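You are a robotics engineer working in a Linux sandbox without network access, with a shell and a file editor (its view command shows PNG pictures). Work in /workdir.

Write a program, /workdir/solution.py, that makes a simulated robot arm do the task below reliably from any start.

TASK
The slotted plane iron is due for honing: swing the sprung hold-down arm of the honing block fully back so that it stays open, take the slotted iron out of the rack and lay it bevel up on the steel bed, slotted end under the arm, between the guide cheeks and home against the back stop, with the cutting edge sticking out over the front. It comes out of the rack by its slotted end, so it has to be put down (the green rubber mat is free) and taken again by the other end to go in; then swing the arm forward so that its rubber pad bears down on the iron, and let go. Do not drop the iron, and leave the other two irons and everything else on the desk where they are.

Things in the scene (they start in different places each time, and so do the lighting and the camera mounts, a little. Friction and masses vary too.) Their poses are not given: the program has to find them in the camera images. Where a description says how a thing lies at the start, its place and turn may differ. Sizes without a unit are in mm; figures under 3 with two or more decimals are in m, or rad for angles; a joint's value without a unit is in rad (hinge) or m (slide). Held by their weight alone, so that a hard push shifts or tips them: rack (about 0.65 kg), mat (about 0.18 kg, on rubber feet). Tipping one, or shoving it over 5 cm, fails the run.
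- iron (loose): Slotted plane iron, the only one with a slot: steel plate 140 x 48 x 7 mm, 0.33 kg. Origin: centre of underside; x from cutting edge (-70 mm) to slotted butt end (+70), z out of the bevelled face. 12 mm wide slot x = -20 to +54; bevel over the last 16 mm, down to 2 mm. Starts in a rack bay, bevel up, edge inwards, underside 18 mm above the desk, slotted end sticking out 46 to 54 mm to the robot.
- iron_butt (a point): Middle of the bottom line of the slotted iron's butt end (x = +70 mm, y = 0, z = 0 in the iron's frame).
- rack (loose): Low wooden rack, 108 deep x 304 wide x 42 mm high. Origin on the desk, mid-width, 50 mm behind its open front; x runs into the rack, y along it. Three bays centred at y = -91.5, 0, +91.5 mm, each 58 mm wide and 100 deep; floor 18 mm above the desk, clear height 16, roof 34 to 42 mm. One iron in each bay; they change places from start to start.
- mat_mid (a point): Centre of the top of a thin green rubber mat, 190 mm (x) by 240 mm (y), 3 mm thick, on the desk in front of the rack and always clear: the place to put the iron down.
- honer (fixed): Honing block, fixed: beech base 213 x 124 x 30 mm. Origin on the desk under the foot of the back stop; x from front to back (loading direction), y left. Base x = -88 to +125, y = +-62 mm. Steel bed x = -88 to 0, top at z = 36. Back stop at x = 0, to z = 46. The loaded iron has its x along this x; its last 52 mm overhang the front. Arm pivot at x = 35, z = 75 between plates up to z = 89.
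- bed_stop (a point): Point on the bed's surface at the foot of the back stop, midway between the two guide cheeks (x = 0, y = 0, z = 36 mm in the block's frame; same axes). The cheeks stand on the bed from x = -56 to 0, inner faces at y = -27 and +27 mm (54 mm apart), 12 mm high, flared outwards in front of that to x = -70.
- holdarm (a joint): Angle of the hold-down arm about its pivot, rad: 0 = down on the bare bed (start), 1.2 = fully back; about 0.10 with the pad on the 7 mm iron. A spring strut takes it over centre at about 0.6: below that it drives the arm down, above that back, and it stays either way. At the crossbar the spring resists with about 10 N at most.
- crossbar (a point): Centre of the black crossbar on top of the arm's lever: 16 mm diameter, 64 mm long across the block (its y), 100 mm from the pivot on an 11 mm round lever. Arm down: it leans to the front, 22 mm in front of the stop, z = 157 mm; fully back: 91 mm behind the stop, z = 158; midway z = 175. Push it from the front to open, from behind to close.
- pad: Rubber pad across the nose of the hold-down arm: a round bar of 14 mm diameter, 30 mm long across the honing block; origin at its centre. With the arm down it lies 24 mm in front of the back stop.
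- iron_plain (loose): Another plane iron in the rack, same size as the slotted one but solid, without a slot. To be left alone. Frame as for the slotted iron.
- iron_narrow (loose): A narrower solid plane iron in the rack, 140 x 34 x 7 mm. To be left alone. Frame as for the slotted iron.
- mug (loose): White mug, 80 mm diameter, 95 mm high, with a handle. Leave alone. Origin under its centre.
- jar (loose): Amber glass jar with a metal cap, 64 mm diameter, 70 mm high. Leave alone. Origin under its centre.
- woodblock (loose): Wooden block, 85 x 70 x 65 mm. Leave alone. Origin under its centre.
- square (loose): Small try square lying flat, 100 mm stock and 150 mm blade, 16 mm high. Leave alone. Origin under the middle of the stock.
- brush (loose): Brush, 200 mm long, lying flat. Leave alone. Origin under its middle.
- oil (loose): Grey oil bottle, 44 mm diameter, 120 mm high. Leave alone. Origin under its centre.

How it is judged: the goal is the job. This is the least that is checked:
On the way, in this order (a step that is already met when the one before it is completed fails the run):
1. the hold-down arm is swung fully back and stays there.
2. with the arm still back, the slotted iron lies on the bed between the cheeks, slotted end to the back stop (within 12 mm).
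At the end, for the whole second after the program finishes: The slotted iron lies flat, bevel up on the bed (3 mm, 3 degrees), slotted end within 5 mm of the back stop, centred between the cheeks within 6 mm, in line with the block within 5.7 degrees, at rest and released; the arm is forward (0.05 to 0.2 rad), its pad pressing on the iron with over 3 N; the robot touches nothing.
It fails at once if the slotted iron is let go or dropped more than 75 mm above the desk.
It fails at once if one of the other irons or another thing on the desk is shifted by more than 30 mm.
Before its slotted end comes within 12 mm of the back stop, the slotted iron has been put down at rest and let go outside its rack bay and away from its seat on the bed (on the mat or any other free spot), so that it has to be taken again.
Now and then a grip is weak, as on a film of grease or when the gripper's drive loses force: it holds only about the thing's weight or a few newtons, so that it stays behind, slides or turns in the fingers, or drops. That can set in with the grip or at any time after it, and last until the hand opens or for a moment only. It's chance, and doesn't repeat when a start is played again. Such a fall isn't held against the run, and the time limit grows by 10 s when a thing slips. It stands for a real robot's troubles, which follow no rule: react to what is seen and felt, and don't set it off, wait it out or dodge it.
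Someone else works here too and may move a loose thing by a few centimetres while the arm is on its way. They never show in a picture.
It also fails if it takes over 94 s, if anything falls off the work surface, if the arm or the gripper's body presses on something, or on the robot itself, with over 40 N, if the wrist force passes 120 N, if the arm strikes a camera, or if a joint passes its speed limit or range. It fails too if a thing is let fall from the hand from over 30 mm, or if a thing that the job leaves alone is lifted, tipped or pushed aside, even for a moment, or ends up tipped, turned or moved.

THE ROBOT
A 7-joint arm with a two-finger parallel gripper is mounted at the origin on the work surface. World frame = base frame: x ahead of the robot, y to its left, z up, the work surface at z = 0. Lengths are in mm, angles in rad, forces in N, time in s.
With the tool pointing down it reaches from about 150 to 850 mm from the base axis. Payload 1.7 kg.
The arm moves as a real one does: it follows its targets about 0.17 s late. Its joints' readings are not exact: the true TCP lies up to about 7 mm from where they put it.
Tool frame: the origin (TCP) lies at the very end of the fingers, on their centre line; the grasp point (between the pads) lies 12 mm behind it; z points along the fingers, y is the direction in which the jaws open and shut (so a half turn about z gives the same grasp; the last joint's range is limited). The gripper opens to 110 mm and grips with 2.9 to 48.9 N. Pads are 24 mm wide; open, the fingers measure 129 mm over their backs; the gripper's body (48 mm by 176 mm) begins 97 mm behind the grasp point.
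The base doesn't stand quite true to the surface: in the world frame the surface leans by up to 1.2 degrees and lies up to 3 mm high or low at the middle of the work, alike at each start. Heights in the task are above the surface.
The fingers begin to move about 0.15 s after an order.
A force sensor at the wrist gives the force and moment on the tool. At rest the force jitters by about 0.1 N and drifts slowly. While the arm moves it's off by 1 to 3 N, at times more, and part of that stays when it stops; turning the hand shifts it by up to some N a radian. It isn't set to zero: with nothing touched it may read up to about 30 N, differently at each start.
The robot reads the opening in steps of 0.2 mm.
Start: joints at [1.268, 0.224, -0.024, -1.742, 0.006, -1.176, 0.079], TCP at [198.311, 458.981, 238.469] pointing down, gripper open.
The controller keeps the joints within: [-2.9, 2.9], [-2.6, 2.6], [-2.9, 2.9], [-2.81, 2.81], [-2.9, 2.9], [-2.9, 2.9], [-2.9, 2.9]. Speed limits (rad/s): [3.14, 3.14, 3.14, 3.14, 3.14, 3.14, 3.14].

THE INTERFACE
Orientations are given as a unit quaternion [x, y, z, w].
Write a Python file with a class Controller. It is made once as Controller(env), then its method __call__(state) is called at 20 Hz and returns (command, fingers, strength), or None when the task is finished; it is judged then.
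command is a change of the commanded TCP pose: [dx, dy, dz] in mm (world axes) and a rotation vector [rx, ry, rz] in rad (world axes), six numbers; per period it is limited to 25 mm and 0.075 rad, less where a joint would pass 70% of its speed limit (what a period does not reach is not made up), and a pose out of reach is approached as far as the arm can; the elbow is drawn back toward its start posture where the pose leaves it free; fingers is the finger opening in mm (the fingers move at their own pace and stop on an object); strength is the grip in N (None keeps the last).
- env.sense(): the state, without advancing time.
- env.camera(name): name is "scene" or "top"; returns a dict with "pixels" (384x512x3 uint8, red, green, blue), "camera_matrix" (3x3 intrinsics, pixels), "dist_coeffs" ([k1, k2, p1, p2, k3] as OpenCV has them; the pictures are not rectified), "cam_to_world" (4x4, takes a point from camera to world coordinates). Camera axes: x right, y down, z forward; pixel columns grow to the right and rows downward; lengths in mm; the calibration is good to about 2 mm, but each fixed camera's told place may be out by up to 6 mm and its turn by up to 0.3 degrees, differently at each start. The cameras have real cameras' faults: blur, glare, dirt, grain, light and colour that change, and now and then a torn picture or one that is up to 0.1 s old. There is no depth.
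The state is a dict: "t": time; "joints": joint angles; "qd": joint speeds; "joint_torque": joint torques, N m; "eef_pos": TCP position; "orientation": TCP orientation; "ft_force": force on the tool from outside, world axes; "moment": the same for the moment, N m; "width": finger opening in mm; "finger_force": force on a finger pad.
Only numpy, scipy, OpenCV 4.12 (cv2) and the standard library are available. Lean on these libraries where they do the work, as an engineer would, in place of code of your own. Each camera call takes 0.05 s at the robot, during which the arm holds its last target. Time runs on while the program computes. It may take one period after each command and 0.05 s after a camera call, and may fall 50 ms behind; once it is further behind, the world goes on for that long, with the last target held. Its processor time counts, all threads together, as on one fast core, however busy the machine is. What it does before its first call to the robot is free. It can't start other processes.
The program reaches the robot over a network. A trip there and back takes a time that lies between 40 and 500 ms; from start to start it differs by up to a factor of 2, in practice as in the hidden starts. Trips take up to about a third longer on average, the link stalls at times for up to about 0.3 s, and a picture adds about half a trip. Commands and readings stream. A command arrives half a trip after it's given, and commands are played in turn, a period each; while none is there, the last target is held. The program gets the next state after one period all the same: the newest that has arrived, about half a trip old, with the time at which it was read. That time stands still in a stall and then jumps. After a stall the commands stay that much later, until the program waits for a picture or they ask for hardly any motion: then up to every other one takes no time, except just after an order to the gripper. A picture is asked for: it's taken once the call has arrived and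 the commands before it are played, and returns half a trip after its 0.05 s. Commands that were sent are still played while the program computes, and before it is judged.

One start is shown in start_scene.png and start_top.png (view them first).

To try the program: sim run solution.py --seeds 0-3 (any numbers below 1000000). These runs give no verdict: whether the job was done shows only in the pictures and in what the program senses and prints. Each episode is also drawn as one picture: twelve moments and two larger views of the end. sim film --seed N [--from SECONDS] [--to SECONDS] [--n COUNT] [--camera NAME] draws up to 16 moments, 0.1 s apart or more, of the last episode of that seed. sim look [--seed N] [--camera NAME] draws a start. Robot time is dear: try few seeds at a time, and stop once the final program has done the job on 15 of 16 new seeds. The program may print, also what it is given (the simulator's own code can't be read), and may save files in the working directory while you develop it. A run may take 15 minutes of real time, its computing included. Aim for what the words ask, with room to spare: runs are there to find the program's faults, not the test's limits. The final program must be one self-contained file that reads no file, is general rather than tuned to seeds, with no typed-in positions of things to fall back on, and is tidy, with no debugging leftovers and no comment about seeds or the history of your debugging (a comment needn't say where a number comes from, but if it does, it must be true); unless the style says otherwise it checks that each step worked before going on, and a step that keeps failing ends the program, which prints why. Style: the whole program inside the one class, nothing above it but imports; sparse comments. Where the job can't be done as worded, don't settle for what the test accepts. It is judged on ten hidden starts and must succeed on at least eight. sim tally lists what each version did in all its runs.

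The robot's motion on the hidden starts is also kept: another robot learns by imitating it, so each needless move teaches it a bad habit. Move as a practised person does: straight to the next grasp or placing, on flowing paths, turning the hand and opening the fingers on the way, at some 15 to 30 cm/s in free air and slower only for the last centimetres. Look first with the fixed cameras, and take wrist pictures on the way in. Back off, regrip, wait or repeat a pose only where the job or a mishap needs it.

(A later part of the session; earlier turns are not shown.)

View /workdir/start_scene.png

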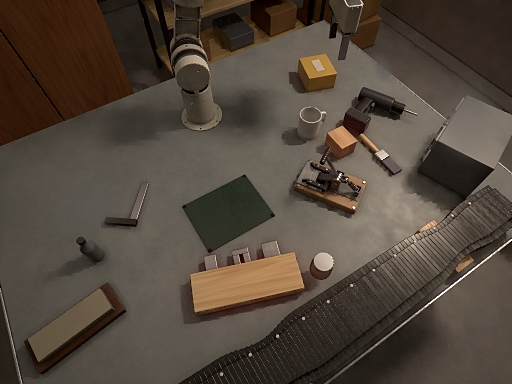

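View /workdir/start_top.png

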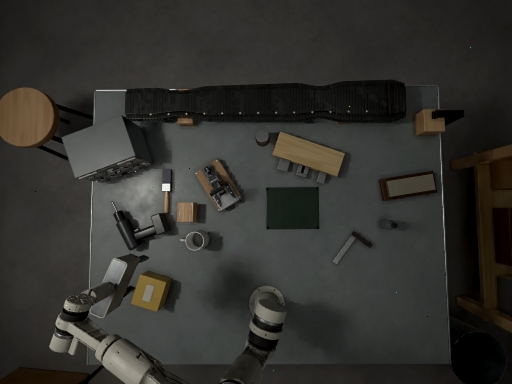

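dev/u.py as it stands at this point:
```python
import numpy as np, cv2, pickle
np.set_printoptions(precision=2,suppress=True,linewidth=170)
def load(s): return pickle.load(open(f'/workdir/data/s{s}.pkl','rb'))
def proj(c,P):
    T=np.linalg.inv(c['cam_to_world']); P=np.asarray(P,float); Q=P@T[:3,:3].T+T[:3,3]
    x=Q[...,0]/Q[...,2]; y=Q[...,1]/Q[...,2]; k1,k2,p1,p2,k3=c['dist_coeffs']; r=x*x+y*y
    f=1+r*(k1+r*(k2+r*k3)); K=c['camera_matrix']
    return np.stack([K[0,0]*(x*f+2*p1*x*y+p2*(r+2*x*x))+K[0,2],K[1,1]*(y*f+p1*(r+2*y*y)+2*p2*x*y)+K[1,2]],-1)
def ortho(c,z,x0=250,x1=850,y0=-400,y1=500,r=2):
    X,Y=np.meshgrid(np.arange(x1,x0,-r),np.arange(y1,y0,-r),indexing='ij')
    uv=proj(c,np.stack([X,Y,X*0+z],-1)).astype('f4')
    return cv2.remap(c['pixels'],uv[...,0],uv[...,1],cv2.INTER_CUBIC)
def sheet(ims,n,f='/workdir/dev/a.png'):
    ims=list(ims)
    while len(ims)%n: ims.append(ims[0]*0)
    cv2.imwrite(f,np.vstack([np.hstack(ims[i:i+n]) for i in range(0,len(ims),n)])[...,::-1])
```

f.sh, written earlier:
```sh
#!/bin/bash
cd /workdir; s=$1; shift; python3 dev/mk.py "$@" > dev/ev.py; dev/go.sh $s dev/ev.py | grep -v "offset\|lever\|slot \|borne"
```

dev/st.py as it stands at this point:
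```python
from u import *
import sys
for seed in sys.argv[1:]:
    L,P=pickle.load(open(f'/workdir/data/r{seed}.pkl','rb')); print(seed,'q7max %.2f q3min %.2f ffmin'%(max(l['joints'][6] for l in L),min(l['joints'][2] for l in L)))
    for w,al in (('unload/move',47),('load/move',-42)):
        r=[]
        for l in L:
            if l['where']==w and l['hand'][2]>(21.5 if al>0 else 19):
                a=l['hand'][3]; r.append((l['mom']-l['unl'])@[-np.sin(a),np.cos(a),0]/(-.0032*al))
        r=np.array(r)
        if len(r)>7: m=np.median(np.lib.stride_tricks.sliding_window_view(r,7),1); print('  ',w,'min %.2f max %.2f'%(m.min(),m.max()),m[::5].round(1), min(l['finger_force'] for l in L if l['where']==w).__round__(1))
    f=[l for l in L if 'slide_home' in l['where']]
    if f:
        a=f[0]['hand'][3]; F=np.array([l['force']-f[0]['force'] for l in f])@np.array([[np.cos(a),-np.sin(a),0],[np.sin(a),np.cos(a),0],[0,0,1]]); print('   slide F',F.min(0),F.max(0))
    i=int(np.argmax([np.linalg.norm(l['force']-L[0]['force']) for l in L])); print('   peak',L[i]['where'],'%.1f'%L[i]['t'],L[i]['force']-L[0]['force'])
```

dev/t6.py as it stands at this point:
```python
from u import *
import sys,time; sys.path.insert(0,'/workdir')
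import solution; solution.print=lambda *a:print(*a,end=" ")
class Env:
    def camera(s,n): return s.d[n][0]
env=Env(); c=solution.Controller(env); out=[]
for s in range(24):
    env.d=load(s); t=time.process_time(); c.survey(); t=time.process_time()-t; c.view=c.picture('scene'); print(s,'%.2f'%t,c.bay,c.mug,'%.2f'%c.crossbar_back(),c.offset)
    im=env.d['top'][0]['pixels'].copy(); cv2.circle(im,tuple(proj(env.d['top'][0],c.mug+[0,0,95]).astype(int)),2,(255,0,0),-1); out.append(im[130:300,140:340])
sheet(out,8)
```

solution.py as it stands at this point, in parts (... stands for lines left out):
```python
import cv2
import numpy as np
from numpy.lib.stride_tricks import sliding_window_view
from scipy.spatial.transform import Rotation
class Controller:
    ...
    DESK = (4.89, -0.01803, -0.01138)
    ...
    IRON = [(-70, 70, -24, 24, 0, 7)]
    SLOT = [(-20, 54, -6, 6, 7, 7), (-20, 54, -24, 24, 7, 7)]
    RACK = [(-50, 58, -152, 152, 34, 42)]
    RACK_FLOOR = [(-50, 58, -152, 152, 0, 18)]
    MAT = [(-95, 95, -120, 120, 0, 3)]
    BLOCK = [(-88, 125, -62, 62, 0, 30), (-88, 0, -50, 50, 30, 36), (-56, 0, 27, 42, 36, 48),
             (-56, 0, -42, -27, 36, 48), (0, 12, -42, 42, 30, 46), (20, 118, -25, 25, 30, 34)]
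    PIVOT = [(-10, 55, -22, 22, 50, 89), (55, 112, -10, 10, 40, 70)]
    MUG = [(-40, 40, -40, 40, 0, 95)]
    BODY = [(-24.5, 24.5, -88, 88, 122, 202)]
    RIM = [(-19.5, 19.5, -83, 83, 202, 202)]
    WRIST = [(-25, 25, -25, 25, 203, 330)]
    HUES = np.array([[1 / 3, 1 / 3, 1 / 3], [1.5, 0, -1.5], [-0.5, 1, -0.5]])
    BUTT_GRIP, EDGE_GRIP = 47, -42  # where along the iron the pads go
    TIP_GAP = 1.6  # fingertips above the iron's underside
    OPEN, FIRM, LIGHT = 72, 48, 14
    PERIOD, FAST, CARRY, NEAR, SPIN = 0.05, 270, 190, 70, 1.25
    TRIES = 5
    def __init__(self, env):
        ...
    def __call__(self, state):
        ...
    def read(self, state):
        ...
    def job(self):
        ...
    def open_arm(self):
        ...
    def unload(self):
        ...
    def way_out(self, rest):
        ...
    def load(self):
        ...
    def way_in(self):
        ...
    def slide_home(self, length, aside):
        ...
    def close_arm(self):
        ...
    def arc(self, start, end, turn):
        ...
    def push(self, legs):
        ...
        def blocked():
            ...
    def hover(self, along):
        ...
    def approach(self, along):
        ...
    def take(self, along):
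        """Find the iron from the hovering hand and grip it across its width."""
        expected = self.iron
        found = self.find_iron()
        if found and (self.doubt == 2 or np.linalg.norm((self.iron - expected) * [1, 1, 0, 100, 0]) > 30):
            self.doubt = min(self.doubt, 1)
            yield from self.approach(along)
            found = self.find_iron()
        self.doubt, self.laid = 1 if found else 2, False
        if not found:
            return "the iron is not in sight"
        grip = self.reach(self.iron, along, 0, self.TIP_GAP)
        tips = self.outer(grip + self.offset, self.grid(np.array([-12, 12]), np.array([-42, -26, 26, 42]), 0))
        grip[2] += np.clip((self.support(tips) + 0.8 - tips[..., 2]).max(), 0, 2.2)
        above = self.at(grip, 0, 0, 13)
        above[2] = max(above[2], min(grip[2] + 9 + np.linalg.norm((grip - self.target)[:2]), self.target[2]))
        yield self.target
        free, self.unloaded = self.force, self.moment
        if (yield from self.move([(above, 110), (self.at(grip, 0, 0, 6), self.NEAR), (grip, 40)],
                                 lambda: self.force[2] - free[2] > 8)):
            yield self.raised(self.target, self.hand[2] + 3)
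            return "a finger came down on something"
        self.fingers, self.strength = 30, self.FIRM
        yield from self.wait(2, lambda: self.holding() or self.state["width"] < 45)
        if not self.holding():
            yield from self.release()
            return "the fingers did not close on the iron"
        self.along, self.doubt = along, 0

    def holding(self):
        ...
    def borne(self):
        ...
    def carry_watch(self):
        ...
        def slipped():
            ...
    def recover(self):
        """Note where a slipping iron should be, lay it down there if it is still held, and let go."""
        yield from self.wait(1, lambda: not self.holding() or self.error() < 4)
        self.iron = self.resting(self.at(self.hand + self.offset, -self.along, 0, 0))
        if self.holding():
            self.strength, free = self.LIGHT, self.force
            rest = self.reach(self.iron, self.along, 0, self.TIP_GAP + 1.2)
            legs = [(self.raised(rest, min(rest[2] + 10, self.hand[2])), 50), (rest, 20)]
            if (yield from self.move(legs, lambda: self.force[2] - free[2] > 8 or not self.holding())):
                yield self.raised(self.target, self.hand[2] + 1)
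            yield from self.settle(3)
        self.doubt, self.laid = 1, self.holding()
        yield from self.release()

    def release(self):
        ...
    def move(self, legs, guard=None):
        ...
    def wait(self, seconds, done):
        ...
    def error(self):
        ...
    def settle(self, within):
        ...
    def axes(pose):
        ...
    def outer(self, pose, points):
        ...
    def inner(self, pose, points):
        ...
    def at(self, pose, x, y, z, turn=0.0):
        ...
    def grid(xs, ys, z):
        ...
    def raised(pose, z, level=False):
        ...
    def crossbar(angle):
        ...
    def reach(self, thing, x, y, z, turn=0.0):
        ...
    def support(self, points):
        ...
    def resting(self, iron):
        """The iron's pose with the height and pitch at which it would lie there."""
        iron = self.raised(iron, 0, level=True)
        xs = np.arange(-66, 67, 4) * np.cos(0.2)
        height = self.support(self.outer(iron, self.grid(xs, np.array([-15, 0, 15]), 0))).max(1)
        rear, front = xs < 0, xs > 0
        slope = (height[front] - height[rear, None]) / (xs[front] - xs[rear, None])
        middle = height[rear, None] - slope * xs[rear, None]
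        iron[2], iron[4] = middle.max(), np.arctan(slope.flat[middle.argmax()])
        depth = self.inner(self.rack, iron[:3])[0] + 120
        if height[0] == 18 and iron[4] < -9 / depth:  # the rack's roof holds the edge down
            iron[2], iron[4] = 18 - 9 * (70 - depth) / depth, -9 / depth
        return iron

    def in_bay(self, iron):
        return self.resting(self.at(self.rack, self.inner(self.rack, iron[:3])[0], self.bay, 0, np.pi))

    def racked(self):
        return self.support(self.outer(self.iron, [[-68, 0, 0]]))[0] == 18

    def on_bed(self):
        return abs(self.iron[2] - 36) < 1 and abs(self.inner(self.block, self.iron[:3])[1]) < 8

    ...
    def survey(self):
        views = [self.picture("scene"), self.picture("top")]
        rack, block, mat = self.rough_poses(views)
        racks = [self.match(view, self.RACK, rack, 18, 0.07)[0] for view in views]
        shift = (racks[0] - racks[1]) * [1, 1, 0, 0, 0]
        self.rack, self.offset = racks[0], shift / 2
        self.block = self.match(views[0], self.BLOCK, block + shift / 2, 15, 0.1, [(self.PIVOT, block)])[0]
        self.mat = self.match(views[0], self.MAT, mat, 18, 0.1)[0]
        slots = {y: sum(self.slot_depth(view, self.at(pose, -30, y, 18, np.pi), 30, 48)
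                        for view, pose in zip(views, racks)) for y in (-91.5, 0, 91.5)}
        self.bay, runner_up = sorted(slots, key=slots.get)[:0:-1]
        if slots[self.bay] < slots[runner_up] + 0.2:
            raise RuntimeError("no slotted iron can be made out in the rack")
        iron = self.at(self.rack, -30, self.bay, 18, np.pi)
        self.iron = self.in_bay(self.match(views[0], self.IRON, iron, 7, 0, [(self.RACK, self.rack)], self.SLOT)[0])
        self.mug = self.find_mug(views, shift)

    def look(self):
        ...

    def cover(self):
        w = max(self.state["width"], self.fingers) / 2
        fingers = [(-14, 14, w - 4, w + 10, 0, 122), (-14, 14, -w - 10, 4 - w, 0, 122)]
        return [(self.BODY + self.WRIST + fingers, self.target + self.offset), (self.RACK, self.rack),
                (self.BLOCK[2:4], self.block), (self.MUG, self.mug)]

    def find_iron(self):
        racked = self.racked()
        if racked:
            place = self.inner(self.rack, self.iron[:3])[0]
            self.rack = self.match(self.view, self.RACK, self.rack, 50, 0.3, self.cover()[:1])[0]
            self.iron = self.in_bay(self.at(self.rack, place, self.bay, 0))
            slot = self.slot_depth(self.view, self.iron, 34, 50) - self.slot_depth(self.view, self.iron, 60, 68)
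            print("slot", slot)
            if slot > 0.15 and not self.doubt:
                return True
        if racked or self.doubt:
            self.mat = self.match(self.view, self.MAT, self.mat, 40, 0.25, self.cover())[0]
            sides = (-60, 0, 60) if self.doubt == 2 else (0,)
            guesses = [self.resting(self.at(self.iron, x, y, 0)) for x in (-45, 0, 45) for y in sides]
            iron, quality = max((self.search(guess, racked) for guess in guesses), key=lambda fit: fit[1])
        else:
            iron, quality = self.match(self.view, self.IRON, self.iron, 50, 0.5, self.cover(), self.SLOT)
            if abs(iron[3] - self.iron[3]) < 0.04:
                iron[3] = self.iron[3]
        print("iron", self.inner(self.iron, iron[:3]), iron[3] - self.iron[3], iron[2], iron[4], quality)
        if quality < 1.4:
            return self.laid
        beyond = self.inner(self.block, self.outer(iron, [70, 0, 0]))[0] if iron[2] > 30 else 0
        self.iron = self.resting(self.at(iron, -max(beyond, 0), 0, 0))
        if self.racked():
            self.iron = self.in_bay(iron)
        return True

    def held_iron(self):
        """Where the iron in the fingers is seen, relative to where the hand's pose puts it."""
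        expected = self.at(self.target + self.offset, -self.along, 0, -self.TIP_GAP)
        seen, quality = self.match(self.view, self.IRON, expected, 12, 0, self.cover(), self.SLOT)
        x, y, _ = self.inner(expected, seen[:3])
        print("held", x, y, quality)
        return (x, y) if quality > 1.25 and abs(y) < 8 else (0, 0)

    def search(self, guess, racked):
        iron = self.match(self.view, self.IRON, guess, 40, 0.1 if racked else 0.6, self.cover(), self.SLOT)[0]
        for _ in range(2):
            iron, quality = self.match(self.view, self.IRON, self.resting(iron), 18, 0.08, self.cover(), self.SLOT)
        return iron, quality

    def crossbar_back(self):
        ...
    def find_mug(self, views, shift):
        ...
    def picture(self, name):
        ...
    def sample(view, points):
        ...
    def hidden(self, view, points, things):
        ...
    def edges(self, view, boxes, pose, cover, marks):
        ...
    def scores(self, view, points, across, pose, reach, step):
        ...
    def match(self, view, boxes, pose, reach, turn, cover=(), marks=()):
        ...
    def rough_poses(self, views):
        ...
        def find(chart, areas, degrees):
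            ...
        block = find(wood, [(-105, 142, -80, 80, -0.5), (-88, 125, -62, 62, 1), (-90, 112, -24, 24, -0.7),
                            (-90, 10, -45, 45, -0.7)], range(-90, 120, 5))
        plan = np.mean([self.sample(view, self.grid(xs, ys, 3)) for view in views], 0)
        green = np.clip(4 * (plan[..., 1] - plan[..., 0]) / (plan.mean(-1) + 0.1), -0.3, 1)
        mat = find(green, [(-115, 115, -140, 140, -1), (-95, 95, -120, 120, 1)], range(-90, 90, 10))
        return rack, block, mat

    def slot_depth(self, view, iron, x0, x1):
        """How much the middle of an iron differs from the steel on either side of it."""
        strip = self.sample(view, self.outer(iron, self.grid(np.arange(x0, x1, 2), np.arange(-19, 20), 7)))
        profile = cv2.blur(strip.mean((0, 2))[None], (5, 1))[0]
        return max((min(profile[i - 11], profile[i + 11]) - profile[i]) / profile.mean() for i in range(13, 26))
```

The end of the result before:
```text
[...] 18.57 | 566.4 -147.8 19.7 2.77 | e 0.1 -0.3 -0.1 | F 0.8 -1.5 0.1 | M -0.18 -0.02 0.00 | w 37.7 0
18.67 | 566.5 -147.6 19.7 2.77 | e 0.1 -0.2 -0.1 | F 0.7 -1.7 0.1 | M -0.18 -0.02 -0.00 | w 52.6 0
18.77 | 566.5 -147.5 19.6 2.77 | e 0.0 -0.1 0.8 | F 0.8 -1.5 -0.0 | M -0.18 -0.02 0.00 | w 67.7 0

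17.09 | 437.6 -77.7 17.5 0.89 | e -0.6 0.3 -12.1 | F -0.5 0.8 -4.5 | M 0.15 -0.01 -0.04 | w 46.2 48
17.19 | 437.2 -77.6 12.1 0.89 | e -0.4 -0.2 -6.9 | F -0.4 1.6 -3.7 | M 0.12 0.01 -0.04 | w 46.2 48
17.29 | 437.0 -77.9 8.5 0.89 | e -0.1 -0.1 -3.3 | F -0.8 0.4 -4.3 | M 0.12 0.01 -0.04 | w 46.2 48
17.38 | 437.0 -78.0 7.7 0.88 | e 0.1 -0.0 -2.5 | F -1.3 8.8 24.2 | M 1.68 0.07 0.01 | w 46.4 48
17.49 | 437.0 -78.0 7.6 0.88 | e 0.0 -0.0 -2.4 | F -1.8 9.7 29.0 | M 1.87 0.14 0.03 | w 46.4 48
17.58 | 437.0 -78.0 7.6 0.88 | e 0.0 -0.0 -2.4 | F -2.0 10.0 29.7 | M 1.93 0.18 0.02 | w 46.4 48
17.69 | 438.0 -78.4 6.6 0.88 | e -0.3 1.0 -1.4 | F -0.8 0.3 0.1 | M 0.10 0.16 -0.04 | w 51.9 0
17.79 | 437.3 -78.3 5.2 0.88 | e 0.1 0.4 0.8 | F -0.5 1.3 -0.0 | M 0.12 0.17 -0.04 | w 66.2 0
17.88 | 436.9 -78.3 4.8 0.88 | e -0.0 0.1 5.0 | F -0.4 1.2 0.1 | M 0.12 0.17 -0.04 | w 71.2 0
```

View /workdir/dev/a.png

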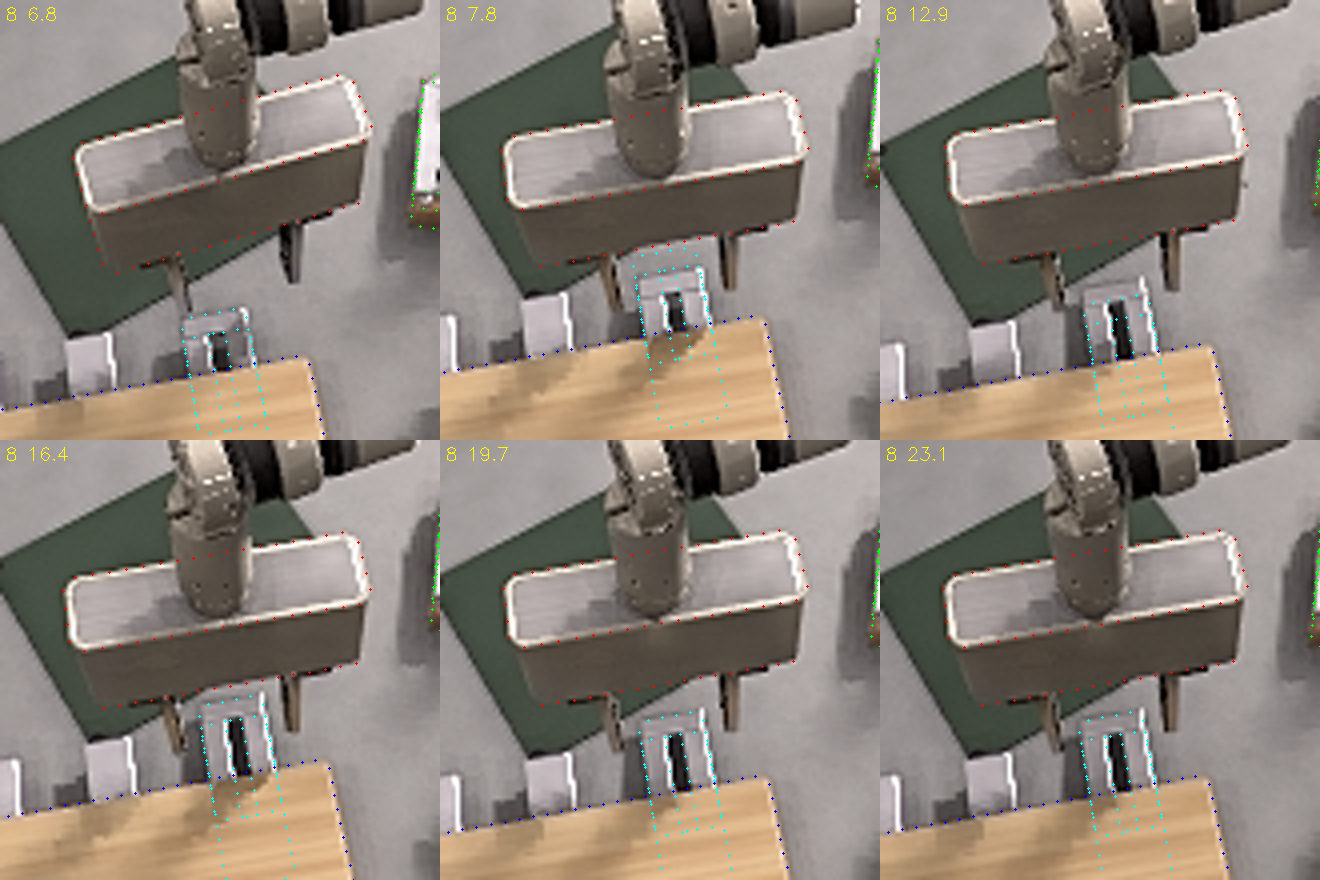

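```bash
cd /workdir/dev; cp ../data/r8.pkl ../data/r8a.pkl; for s in 4 7 9 10; do cp ../data/r$s.pkl ../data/r${s}a.pkl; done; cat > rp.py <<'E'
from u import *
import sys; sys.path.insert(0,'/workdir')
import solution; solution.print=lambda *a:print(*[round(float(x),2) if isinstance(x,(float,np.floating)) else x for x in a],end=' ')
class Env:
    def camera(s,n): return s.d
env=Env(); c=solution.Controller(env); out=[]
for seed in sys.argv[1:]:
  L,P=pickle.load(open(f'/workdir/data/r{seed}.pkl','rb'))
  for i,p in enumerate(P[:-1]):
    if 'iron' not in p or p['width']<60: continue
    if p['target'][2]<25 or i==2: continue
    env.d=p['shot']; c.view=v=c.picture('scene'); pr=lambda X: proj(p['shot'],X@c.lean.T+c.origin)
    for k in ('target','iron','rack','block','mat'): setattr(c,k,p[k])
    c.offset=P[i+1]['offset']; c.state={'width':72}; c.fingers=72; c.mug=np.array([0,900.,0,0,0]); c.doubt=1; c.laid=False
    c.bay=min((-91.5,0,91.5),key=lambda y:abs(y-c.inner(P[2]['rack'],P[2]['iron'][:3])[1]))
    print(seed,'%.1f'%p['t'],end=' '); print(c.find_iron(),c.iron[2:],'mat',c.mat-p['mat'])
    u=pr(c.outer(c.iron,[0,0,0])).astype(int); k=5; n=36
    im=cv2.resize(cv2.copyMakeBorder(p['shot']['pixels'],n,n,n,n,0)[u[1]:u[1]+2*n,u[0]:u[0]+2*n],None,fx=k,fy=k,interpolation=cv2.INTER_CUBIC)
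    for B,pose,mk,col in ((c.IRON,c.iron,c.SLOT,(0,255,255)),(c.MAT,c.mat,(),(255,0,0))):
        for x in (pr(c.outer(pose,c.edges(v,B,pose,c.cover(),mk)[0]))-u+n+.5)*k: cv2.circle(im,tuple(x.astype(int)),1,col,-1)
    cv2.putText(im,'%s %.1f'%(seed,p['t']),(5,20),0,.6,(255,255,0)); out.append(im)
sheet(out,6)
E
python3 rp.py 8a 4a 7a 9a 10a
```

View /workdir/dev/a.png

```text
8a 7.8 slot 0.87 iron [-0.3  -0.27  0.  ] -0.01 18.0 0.0 2.03 True [18.    2.77  0.  ] mat [-0.15  0.32  0.   -0.    0.  ]
8a 12.9 slot 0.96 iron [-19.31   0.45  -2.23] 0.01 18.0 0.0 2.03 True [18.    2.77  0.  ] mat [-0.18  0.15  0.    0.    0.  ]
8a 16.4 slot 0.13 iron [11.62 -0.15  0.  ] -0.01 18.0 0.0 2.12 True [18.    2.77  0.  ] mat [ 0.01  0.12  0.   -0.    0.  ]
8a 19.7 slot 1.0 iron [ 0.34 -0.08  0.  ] -0.03 18.0 0.0 2.19 True [18.    2.77  0.  ] mat [-0.07 -0.17  0.    0.    0.  ]
4a 12.0 slot 0.01 iron [-22.46  -1.23  -2.18] 0.01 10.92 -0.16 1.94 True [10.61  3.01 -0.16] mat [ 0.56  0.53  0.   -0.01  0.  ]
4a 25.4 iron [ -6.81 -26.49   0.  ] 0.06 0.0 0.0 1.74 True [0.   0.81 0.  ] mat [ 12.43 -15.73   0.    -0.     0.  ]
4a 26.4 iron [-0.36 -0.24  0.  ] 0.02 0.0 0.0 1.72 True [0.   0.84 0.  ] mat [ 0.07 -0.04  0.   -0.    0.  ]
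4a 29.4 iron [ 1.75 18.25  0.  ] -0.06 0.0 0.0 1.68 True [0.   0.78 0.  ] mat [-0.02  0.09  0.   -0.    0.  ]
4a 35.1 iron [-2.48  2.07  0.  ] 0.01 0.0 0.0 1.75 True [0.   0.76 0.  ] mat [-7.37  9.04  0.    0.    0.  ]
7a 12.1 iron [-8.61 -1.24  0.  ] 0.15 3.0 0.0 2.25 True [3.   2.26 0.  ] mat [ 0.47 -0.02  0.   -0.    0.  ]
7a 21.1 iron [ 0.15 -0.55  0.  ] -0.0 3.0 0.0 2.19 True [3.   0.93 0.  ] mat [-0.12 -0.02  0.    0.    0.  ]
7a 27.8 iron [-37.86   1.68   7.31] 0.0 19.16 0.29 1.93 True [19.16  0.93  0.29] mat [-0.3   0.04  0.   -0.    0.  ]
7a 28.9 iron [-0.05  0.31  0.02] -0.0 19.16 0.29 1.86 True [19.16  0.93  0.29] mat [ 0.09  0.02  0.   -0.    0.  ]
9a 11.8 slot 1.11 iron [-2.3   0.11 -0.  ] -0.03 17.93 -0.13 2.03 True [17.93  2.83 -0.13] mat [0.31 0.43 0.   0.   0.  ]
9a 24.8 iron [-0.17  3.6  -0.  ] 0.01 1.83 -0.03 1.83 True [ 1.77  0.9  -0.03] mat [-0.25 -0.66  0.   -0.    0.  ]
9a 35.2 iron [-2.32  2.24  0.  ] 0.01 36.0 0.0 1.71 True [36.   0.9  0. ] mat [ 0.01  0.25  0.   -0.    0.  ]
10a 13.7 iron [ 0.24 -8.22  0.  ] 0.01 3.0 0.0 2.22 True [3.   1.71 0.  ] mat [ 0.14 -0.11  0.   -0.    0.  ]
10a 24.4 iron [-0.15  0.31  0.  ] -0.02 3.0 0.0 2.09 True [3.   0.55 0.  ] mat [-0.3  0.2  0.   0.   0. ]
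10a 31.1 iron [-33.89   1.14 -10.25] 0.02 25.75 0.34 1.66 True [25.69  0.59  0.34] mat [ 0.01 -0.26  0.   -0.    0.  ]
10a 32.1 iron [-0.34 -0.19  0.77] -0.01 26.31 0.32 1.65 True [25.69  0.58  0.34] mat [-0.09 -0.02  0.    0.    0.  ]
```

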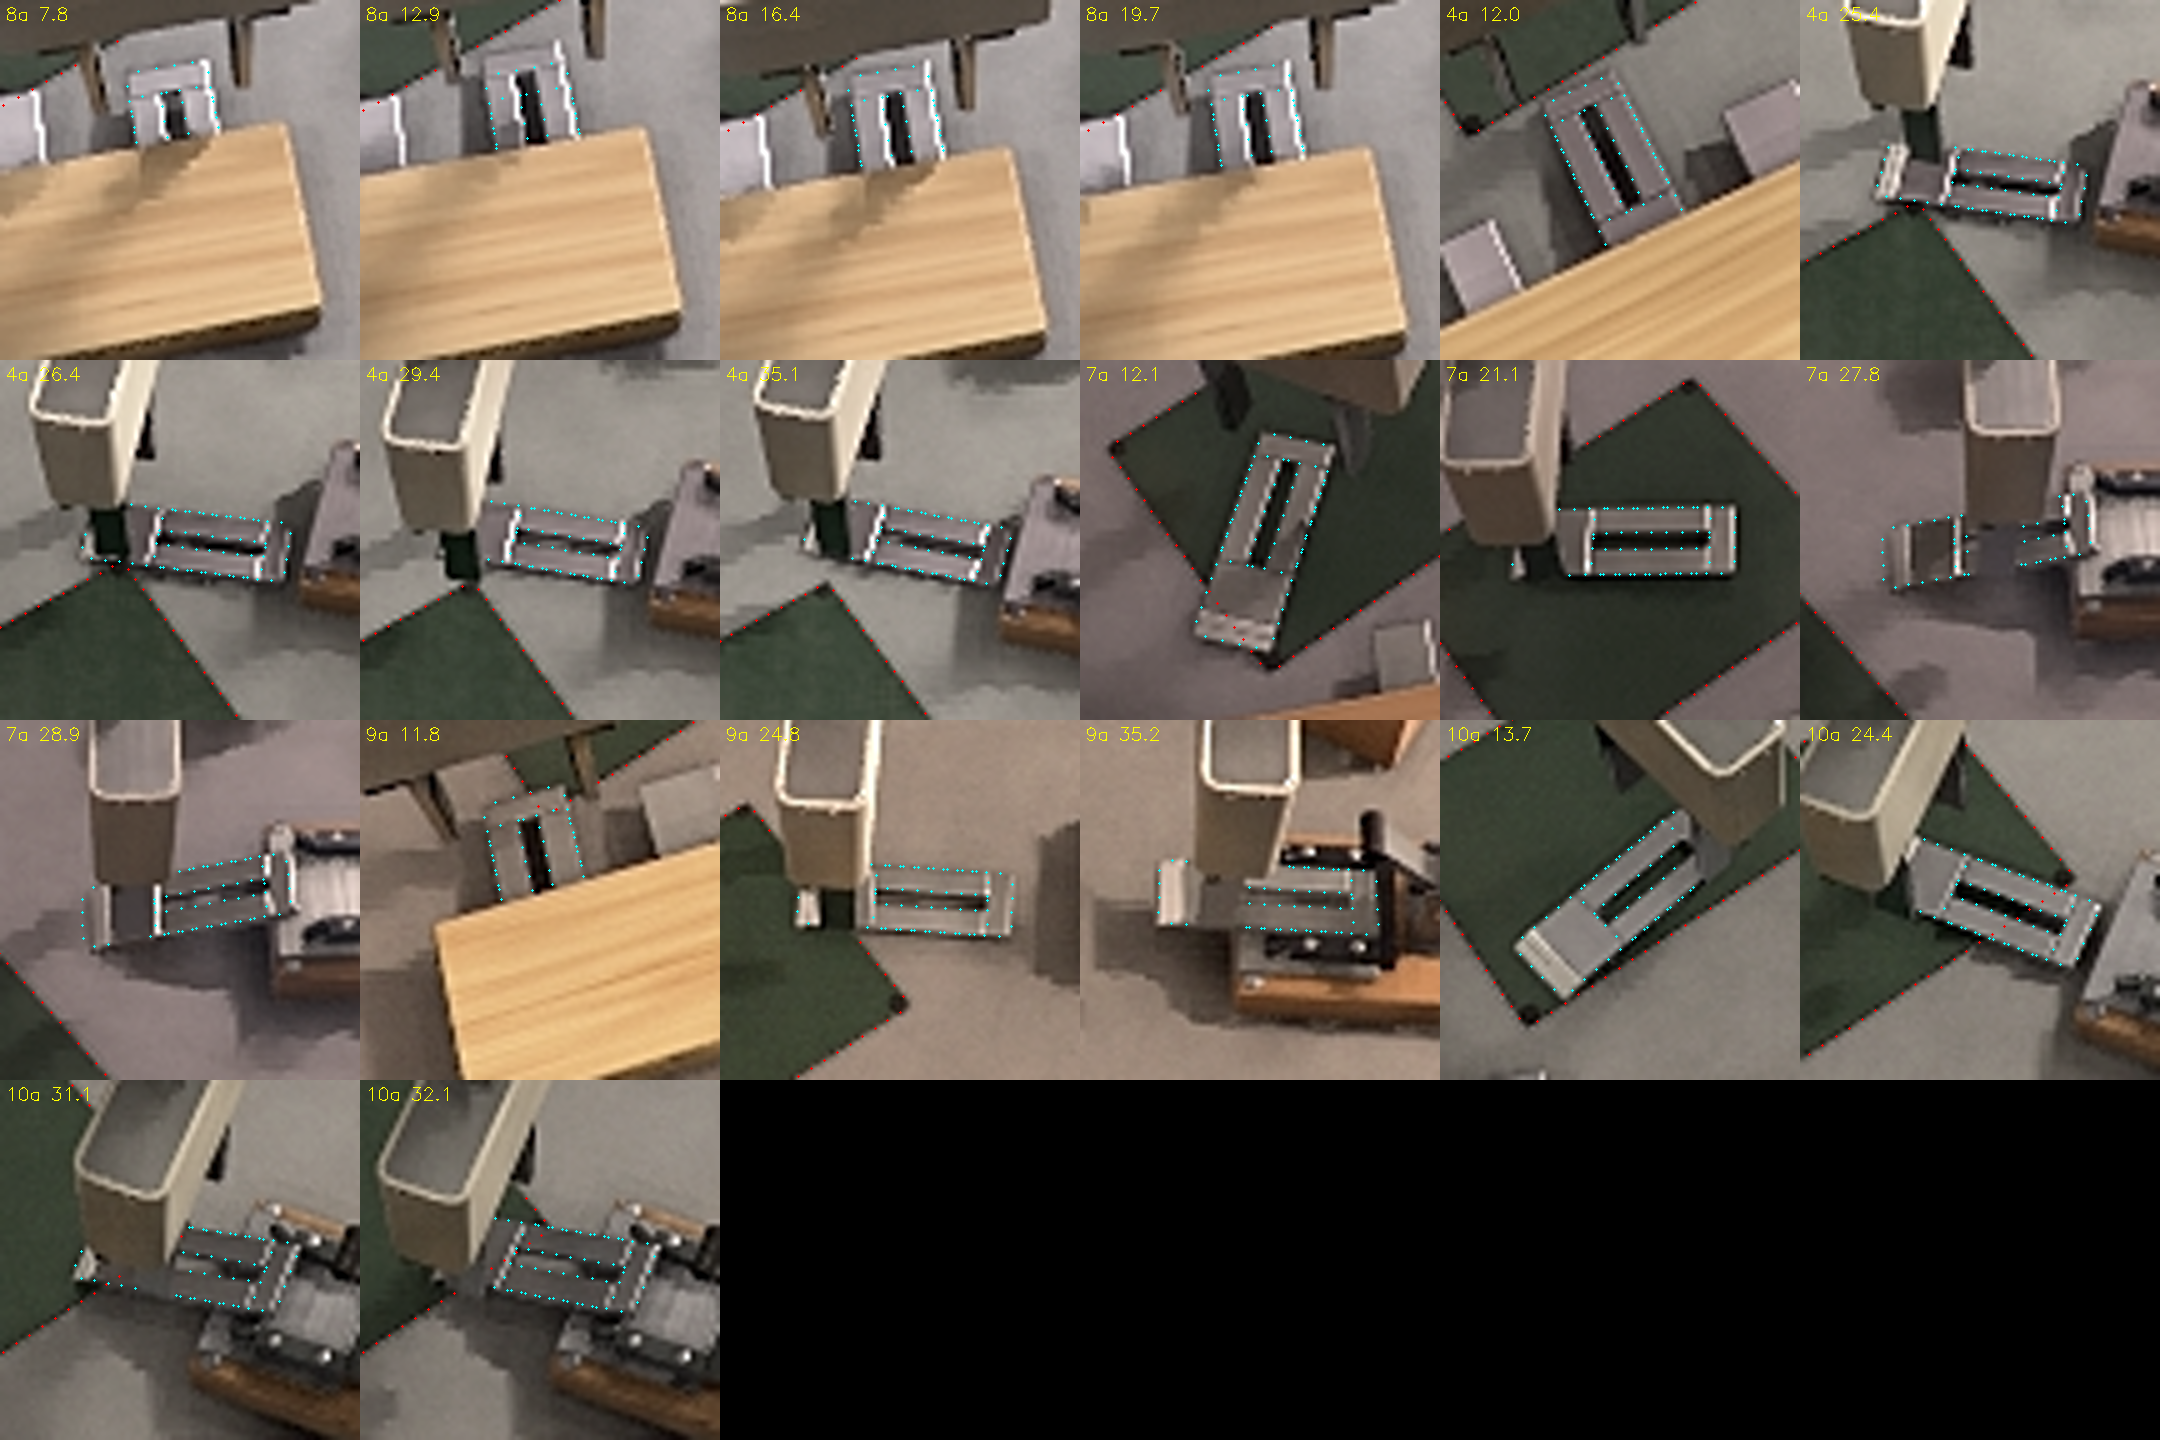

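```bash
cd /workdir; python3 - <<'E'
s=open('solution.py').read()
def rep(a,b):
    global s
    assert s.count(a)==1,(a,s.count(a)); s=s.replace(a,b)
def between(a,b,new):
    global s
    i=s.index(a); j=s.index(b,i); s=s[:i]+new+s[j:]
s=s[:s.index("    def slot_depth")]+'''    def slot_end(self, view, rack, bay, height=25):
        """How far in front of a bay a dark slot ends, and with what contrast."""
        frame = self.at(rack, -50, bay, 0, np.pi)
        strip = self.sample(view, self.outer(frame, self.grid(np.arange(6, 130), np.arange(-21, 22), height)))
        strip = cv2.blur(strip.mean(2), (5, 5)) + 0.05
        dark = 1 - strip[:, 15:28] / np.minimum(strip[:, 2:15], strip[:, 28:41])
        means = sliding_window_view(dark.clip(0), 13, 0).mean(2)
        drop = (means[:-13] - means[13:]).max(1)
        return 18.5 + drop.argmax(), drop.max()
'''
between("        slots = {","        self.mug =",'''        slots = {y: sum(self.slot_end(view, pose, y)[1] for view, pose in zip(views, racks))
                 for y in (-91.5, 0, 91.5)}
        self.bay, runner_up = sorted(slots, key=slots.get)[:0:-1]
        print("slots", np.array(list(slots.values())))
        if slots[self.bay] < 1.3 * slots[runner_up]:
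            raise RuntimeError("no slotted iron can be made out in the rack")
        self.iron = self.in_bay(self.slot_end(views[0], self.rack, self.bay)[0])
''')
between("    def in_bay","    def racked",'''    def in_bay(self, slot_end):
        return self.resting(self.at(self.rack, 4 - slot_end, self.bay, 0, np.pi))

''')
between("    def find_iron","    def held_iron",'''    def find_iron(self):
        racked = self.racked()
        if racked:
            self.rack = self.match(self.view, self.RACK, self.rack, 50, 0.3, self.cover()[:1])[0]
            iron = self.iron
            for _ in range(2):
                end, contrast = self.slot_end(self.view, self.rack, self.bay, self.outer(iron, [54, 0, 7])[2])
                iron = self.in_bay(end)
            print("slot", end, contrast)
            if contrast > 0.15 and end < 112:
                self.iron = iron
                return True
        if racked or self.doubt:
            self.mat = self.match(self.view, self.MAT, self.mat, 40, 0.25, self.cover())[0]
            sides = (-60, 0, 60) if self.doubt == 2 else (0,)
            guesses = [self.resting(self.at(self.iron, x, y, 0)) for x in (-45, 0, 45) for y in sides]
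            iron, quality = max(map(self.search, guesses), key=lambda fit: fit[1])
        else:
            iron, quality = self.match(self.view, self.IRON, self.iron, 50, 0.5, self.cover(), self.SLOT)
            if abs(iron[3] - self.iron[3]) < 0.04:
                iron[3] = self.iron[3]
        print("iron", self.inner(self.iron, iron[:3]), iron[3] - self.iron[3], iron[2], iron[4], quality)
        if quality < 1.4:
            return self.laid
        beyond = self.inner(self.block, self.outer(iron, [70, 0, 0]))[0] if iron[2] > 30 else 0
        self.iron = self.resting(self.at(iron, -max(beyond, 0), 0, 0))
        return True

''')
rep("def search(self, guess, racked):","def search(self, guess):")
rep("0.1 if racked else 0.6","0.6")
rep("quality > 1.25 and abs(y) < 8","quality > 1.45 and abs(y) < 9")
between("        xs = np.arange(-66","        depth =",'''        xs = np.arange(-66, 67, 4) * 0.98
        height = self.support(self.outer(iron, self.grid(xs, np.array([-15, 0, 15]), 0))).max(1)
        balance = 8 * (height[0] == 18)  # an iron poised on the rack's lip is taken to have tipped
        rear, front = xs < balance, xs > balance
        slope = (height[front] - height[rear, None]) / (xs[front] - xs[rear, None])
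        middle = height[rear, None] - slope * xs[rear, None]
        best = (middle + slope * balance).argmax()
        iron[2], iron[4] = middle.flat[best], np.arctan(slope.flat[best])
''')
rep("grip = self.reach(self.iron, along, 0, self.TIP_GAP)","grip = self.reach(self.iron, along, 0, self.TIP_GAP if abs(self.iron[4]) < 0.05 else 0)")
rep("(rest, 20)]","(rest, 14)]")
open('solution.py','w').write(s)
E
cd dev; sed -i 's/c.bay,c.mug,.*$/c.bay,c.inner(c.rack,c.iron[:3]))/; s/c.mug+\[0,0,95\]/c.mug[:3]+[0,0,95]/' t6.py; python3 t6.py; python3 rp.py 8a 4a 9a | grep slot
cat > t9.py <<'E'
from u import *
import sys,glob; sys.path.insert(0,'/workdir')
import solution; solution.print=lambda *a:print(*a,end=' ')
class Env:
    def camera(s,n): return s.d
env=Env(); c=solution.Controller(env)
for f in sorted(glob.glob('../data/r*.pkl')):
    L,P=pickle.load(open(f,'rb')); p=P[2]
    env.d=P[0]['shot']; v0=c.picture('scene'); env.d=p['shot']; v=c.picture('scene'); r=P[3]['rack']
    bay=min((-91.5,0,91.5),key=lambda y:abs(y-c.inner(p['rack'],p['iron'][:3])[1]))
    print(f,np.array(c.slot_end(v0,r,bay)),np.array(c.slot_end(v,r,bay)))
E
python3 t9.py
```

```text
slots [1.16 0.12 0.32] 0 0.33 -91.5 [-26.5 -91.5  18. ]
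slots [0.46 0.01 1.35] 1 0.17 91.5 [-28.5  91.5  18. ]
slots [0.14 1.14 0.14] 2 0.16 0 [-29.5  -0.   18. ]
slots [0.04 0.69 0.94] 3 0.16 91.5 [-27.5  91.5  18. ]
slots [0.09 1.03 0.07] 4 0.16 0 [-30.5   0.   18. ]
slots [0.08 0.08 1.26] 5 0.16 91.5 [-30.5  91.5  18. ]
slots [1.1  0.09 0.06] 6 0.16 -91.5 [-25.5 -91.5  18. ]
slots [1.15 0.06 0.06] 7 0.16 -91.5 [-26.5 -91.5  18. ]
slots [0.06 0.74 1.32] 8 0.16 91.5 [-31.5  91.5  18. ]
slots [1.33 0.11 0.08] 9 0.16 -91.5 [-30.5 -91.5  18. ]
slots [0.05 0.08 1.26] 10 0.16 91.5 [-28.5  91.5  18. ]
slots [1.03 0.04 0.05] 11 0.16 -91.5 [-28.5 -91.5  18. ]
slots [0.06 0.12 1.28] 12 0.16 91.5 [-25.5  91.5  18. ]
slots [0.07 1.54 0.06] 13 0.16 0 [-31.5   0.   18. ]
slots [1.53 0.1  0.57] 14 0.17 -91.5 [-25.5 -91.5  18. ]
slots [0.04 1.14 0.04] 15 0.16 0 [-28.5   0.   18. ]
slots [0.01 0.1  0.95] 16 0.16 91.5 [-32.5  91.5  18. ]
slots [0.04 0.1  1.3 ] 17 0.16 91.5 [-28.5  91.5  18. ]
slots [1.05 0.06 0.06] 18 0.16 -91.5 [-28.5 -91.5  18. ]
slots [1.57 0.08 0.08] 19 0.16 -91.5 [-29.5 -91.5  18. ]
slots [0.08 1.16 0.05] 20 0.16 0 [-31.5  -0.   18. ]
slots [0.07 0.92 1.2 ] 21 0.16 91.5 [-29.5  91.5  18. ]
slots [0.11 1.3  0.14] 22 0.16 0 [-26.5  -0.   18. ]
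slots [1.49 0.08 0.05] 23 0.16 -91.5 [-27.5 -91.5  18. ]
8a 7.8 slot 34.5 0.5 True [18.    2.77  0.  ] mat [0. 0. 0. 0. 0.]
8a 12.9 slot 52.5 0.65 True [18.19  2.77 -0.13] mat [0. 0. 0. 0. 0.]
8a 16.4 slot 52.5 0.65 True [18.19  2.77 -0.13] mat [0. 0. 0. 0. 0.]
8a 19.7 slot 52.5 0.65 True [18.19  2.77 -0.13] mat [0. 0. 0. 0. 0.]
4a 12.0 slot 97.5 0.6 True [10.61  3.01 -0.16] mat [0. 0. 0. 0. 0.]
9a 11.8 slot 53.5 0.72 True [18.06  2.83 -0.13] mat [0. 0. 0. 0. 0.]
../data/r0.pkl [29.5   0.55] [29.5   0.49]
../data/r1.pkl [32.5   0.62] [32.5   0.68]
../data/r10.pkl [32.5   0.57] [32.5   0.53]
../data/r10a.pkl [32.5   0.57] [32.5   0.53]
../data/r14.pkl [28.5   0.78] [27.5   0.69]
../data/r16.pkl [37.5   0.34] [37.5   0.66]
../data/r18.pkl [32.5   0.56] [32.5   0.53]
../data/r2.pkl [33.5   0.51] [33.5   0.44]
../data/r3.pkl [31.5   0.41] [32.5   0.23]
../data/r4.pkl [34.5   0.51] [34.5   0.34]
../data/r4a.pkl [34.5   0.51] [34.5   0.34]
../data/r5.pkl [34.5  0.7] [34.5  0.6]
../data/r7.pkl [30.5   0.49] [30.5   0.47]
../data/r7a.pkl [30.5   0.49] [30.5   0.47]
../data/r8.pkl [35.5   0.55] [23.5   0.38]
../data/r8a.pkl [35.5   0.55] [23.5   0.38]
../data/r9.pkl [34.5   0.72] [33.5   0.63]
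../data/r9a.pkl [34.5   0.72] [33.5   0.63]
```

```bash
cd /workdir; python3 - <<'E'
s=open('solution.py').read()
def rep(a,b):
    global s
    assert s.count(a)==1,(a,s.count(a)); s=s.replace(a,b)
rep("drop = (means[:-13] - means[13:]).max(1)","drop = (np.minimum.accumulate(means + 0.15 * means[0])[:-13].clip(None, means[:-13]) - means[13:]).max(1)")
rep("drop = (np.minimum.accumulate(means + 0.15 * means[0])[:-13].clip(None, means[:-13]) - means[13:]).max(1)","drop = (np.minimum(means, 2 * np.minimum.accumulate(means))[:-13] - means[13:]).max(1)")
rep('''"""How far in front of a bay a dark slot ends, and with what contrast."""''','''"""Where a dark slot that runs out of a bay ends, and with what contrast."""''')
rep('''            self.rack = self.match(self.view, self.RACK, self.rack, 50, 0.3, self.cover()[:1])[0]
            iron = self.iron
''','''            before = 4 - self.inner(self.rack, self.iron[:3])[0]
            self.rack = self.match(self.view, self.RACK, self.rack, 50, 0.3, self.cover()[:1])[0]
            iron = self.iron = self.in_bay(before)
''')
rep('''                self.iron = iron
                return True''','''                if self.doubt or abs(end - before) > 15:  # the first look was free of the hand's shadow
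                    self.iron = iron
                return True''')
rep("1.3 * slots[runner_up]","slots[runner_up] + 0.15")
open('solution.py','w').write(s)
E
cd dev; python3 t6.py | cut -c1-60; python3 rp.py 8a 4a 9a | grep slot; cd ..;  dev/f.sh 8 U:weak:0; dev/f.sh 11 U:drop:0 U:drop:18 L:weak:0; cd dev; python3 st.py 8 11 | grep peak
```

```text
slots [1.16 0.03 0.04] 0 0.35 -91.5 [-26.5 -91.5  18. ]
slots [0.13 0.   1.35] 1 0.16 91.5 [-28.5  91.5  18. ]
slots [0.05 1.14 0.04] 2 0.15 0 [-29.5  -0.   18. ]
slots [0.01 0.04 0.94] 3 0.15 91.5 [-27.5  91.5  18. ]
slots [0.04 1.03 0.01] 4 0.15 0 [-30.5   0.   18. ]
slots [0.03 0.01 1.26] 5 0.15 91.5 [-30.5  91.5  18. ]
slots [1.1  0.03 0.  ] 6 0.15 -91.5 [-25.5 -91.5  18. ]
slots [1.15 0.   0.  ] 7 0.15 -91.5 [-26.5 -91.5  18. ]
slots [0.01 0.01 1.32] 8 0.15 91.5 [-31.5  91.5  18. ]
slots [1.33 0.03 0.04] 9 0.15 -91.5 [-30.5 -91.5  18. ]
slots [0.01 0.03 1.26] 10 0.15 91.5 [-28.5  91.5  18. ]
slots [1.03 0.02 0.01] 11 0.15 -91.5 [-28.5 -91.5  18. ]
slots [0.03 0.02 1.28] 12 0.15 91.5 [-25.5  91.5  18. ]
slots [0.02 1.54 0.03] 13 0.15 0 [-31.5   0.   18. ]
slots [1.53 0.04 0.01] 14 0.15 -91.5 [-25.5 -91.5  18. ]
slots [0.01 1.14 0.  ] 15 0.15 0 [-28.5   0.   18. ]
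slots [0.01 0.02 0.95] 16 0.15 91.5 [-32.5  91.5  18. ]
slots [0.02 0.03 1.3 ] 17 0.15 91.5 [-28.5  91.5  18. ]
slots [1.05 0.01 0.03] 18 0.15 -91.5 [-28.5 -91.5  18. ]
slots [1.57 0.01 0.02] 19 0.15 -91.5 [-29.5 -91.5  18. ]
slots [0.01 1.16 0.03] 20 0.15 0 [-31.5  -0.   18. ]
slots [0.   0.01 1.2 ] 21 0.15 91.5 [-29.5  91.5  18. ]
slots [0.02 1.3  0.03] 22 0.15 0 [-26.5  -0.   18. ]
slots [1.49 0.01 0.02] 23 0.15 -91.5 [-27.5 -91.5  18. ]
8a 7.8 slot 34.5 0.5 True [18.    2.77  0.  ] mat [0. 0. 0. 0. 0.]
8a 12.9 slot 52.5 0.65 True [18.19  2.77 -0.13] mat [0. 0. 0. 0. 0.]
8a 16.4 slot 52.5 0.65 True [18.19  2.77 -0.13] mat [0. 0. 0. 0. 0.]
8a 19.7 slot 53.5 0.65 True [18.06  2.77 -0.13] mat [0. 0. 0. 0. 0.]
4a 12.0 slot 110.5 0.0 iron [-22.46  -1.23  -2.18] 0.01 10.92 -0.16 1.94 True [10.61  3.02 -0.16] mat [ 0.56  0.53  0.   -0.01  0.  ]
9a 11.8 slot 53.5 0.72 True [18.06  2.83 -0.13] mat [0. 0. 0. 0. 0.]
seed 8: ran (32.26 s, 0.15 s of it while the program computed)
  peaks : {'wrist_N': 22.13, 'joint_speed': 0.34}
     0.00 slots [0.01 0.01 1.32]
     8.56 FORCED ['U', 'weak', '0']
    10.86 unload: the iron slipped on its way to the mat
    19.52 iron [ 8.1  -2.06  0.  ] 0.0 3.0 0.0 3.02
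    22.92 held 1.6 -0.02 2.09
    25.82 home -1.83 0.02 38.11 6.76 -0.33 0.94
seed 8 drawn, picture: /workdir/pics/film_48_8.png
seed 11: ran (44.41 s, 0.27 s of it while the program computed)
  peaks : {'wrist_N': 9.14, 'joint_speed': 0.38}
     0.00 slots [1.03 0.02 0.01]
     8.63 FORCED ['U', 'drop', '0']
     9.44 unload: the iron slipped on its way to the mat
    13.67 unload: the iron slipped on its way to the mat
    17.21 FORCED ['U', 'drop', '18']
    18.07 unload: the iron slipped on its way to the mat
    26.90 iron [ 1.46 -0.47  0.  ] 0.0 3.0 0.0 2.83
    28.23 FORCED ['L', 'weak', '0']
    30.58 load: the iron slipped on its way to the block
    31.54 iron [0.15 0.31 0.  ] 0.01 3.0 0.0 2.33
    35.67 held 0.78 1.63 1.7
    38.24 home -1.74 -1.63 38.12 6.47 0.01 0.92
seed 11 drawn, picture: /workdir/pics/film_49_11.png
   peak unload/release/wait 18.1 [-4.68  4.96 21.35]
   peak close_arm/push/move 41.4 [ 7.96  3.42 -5.24]
```

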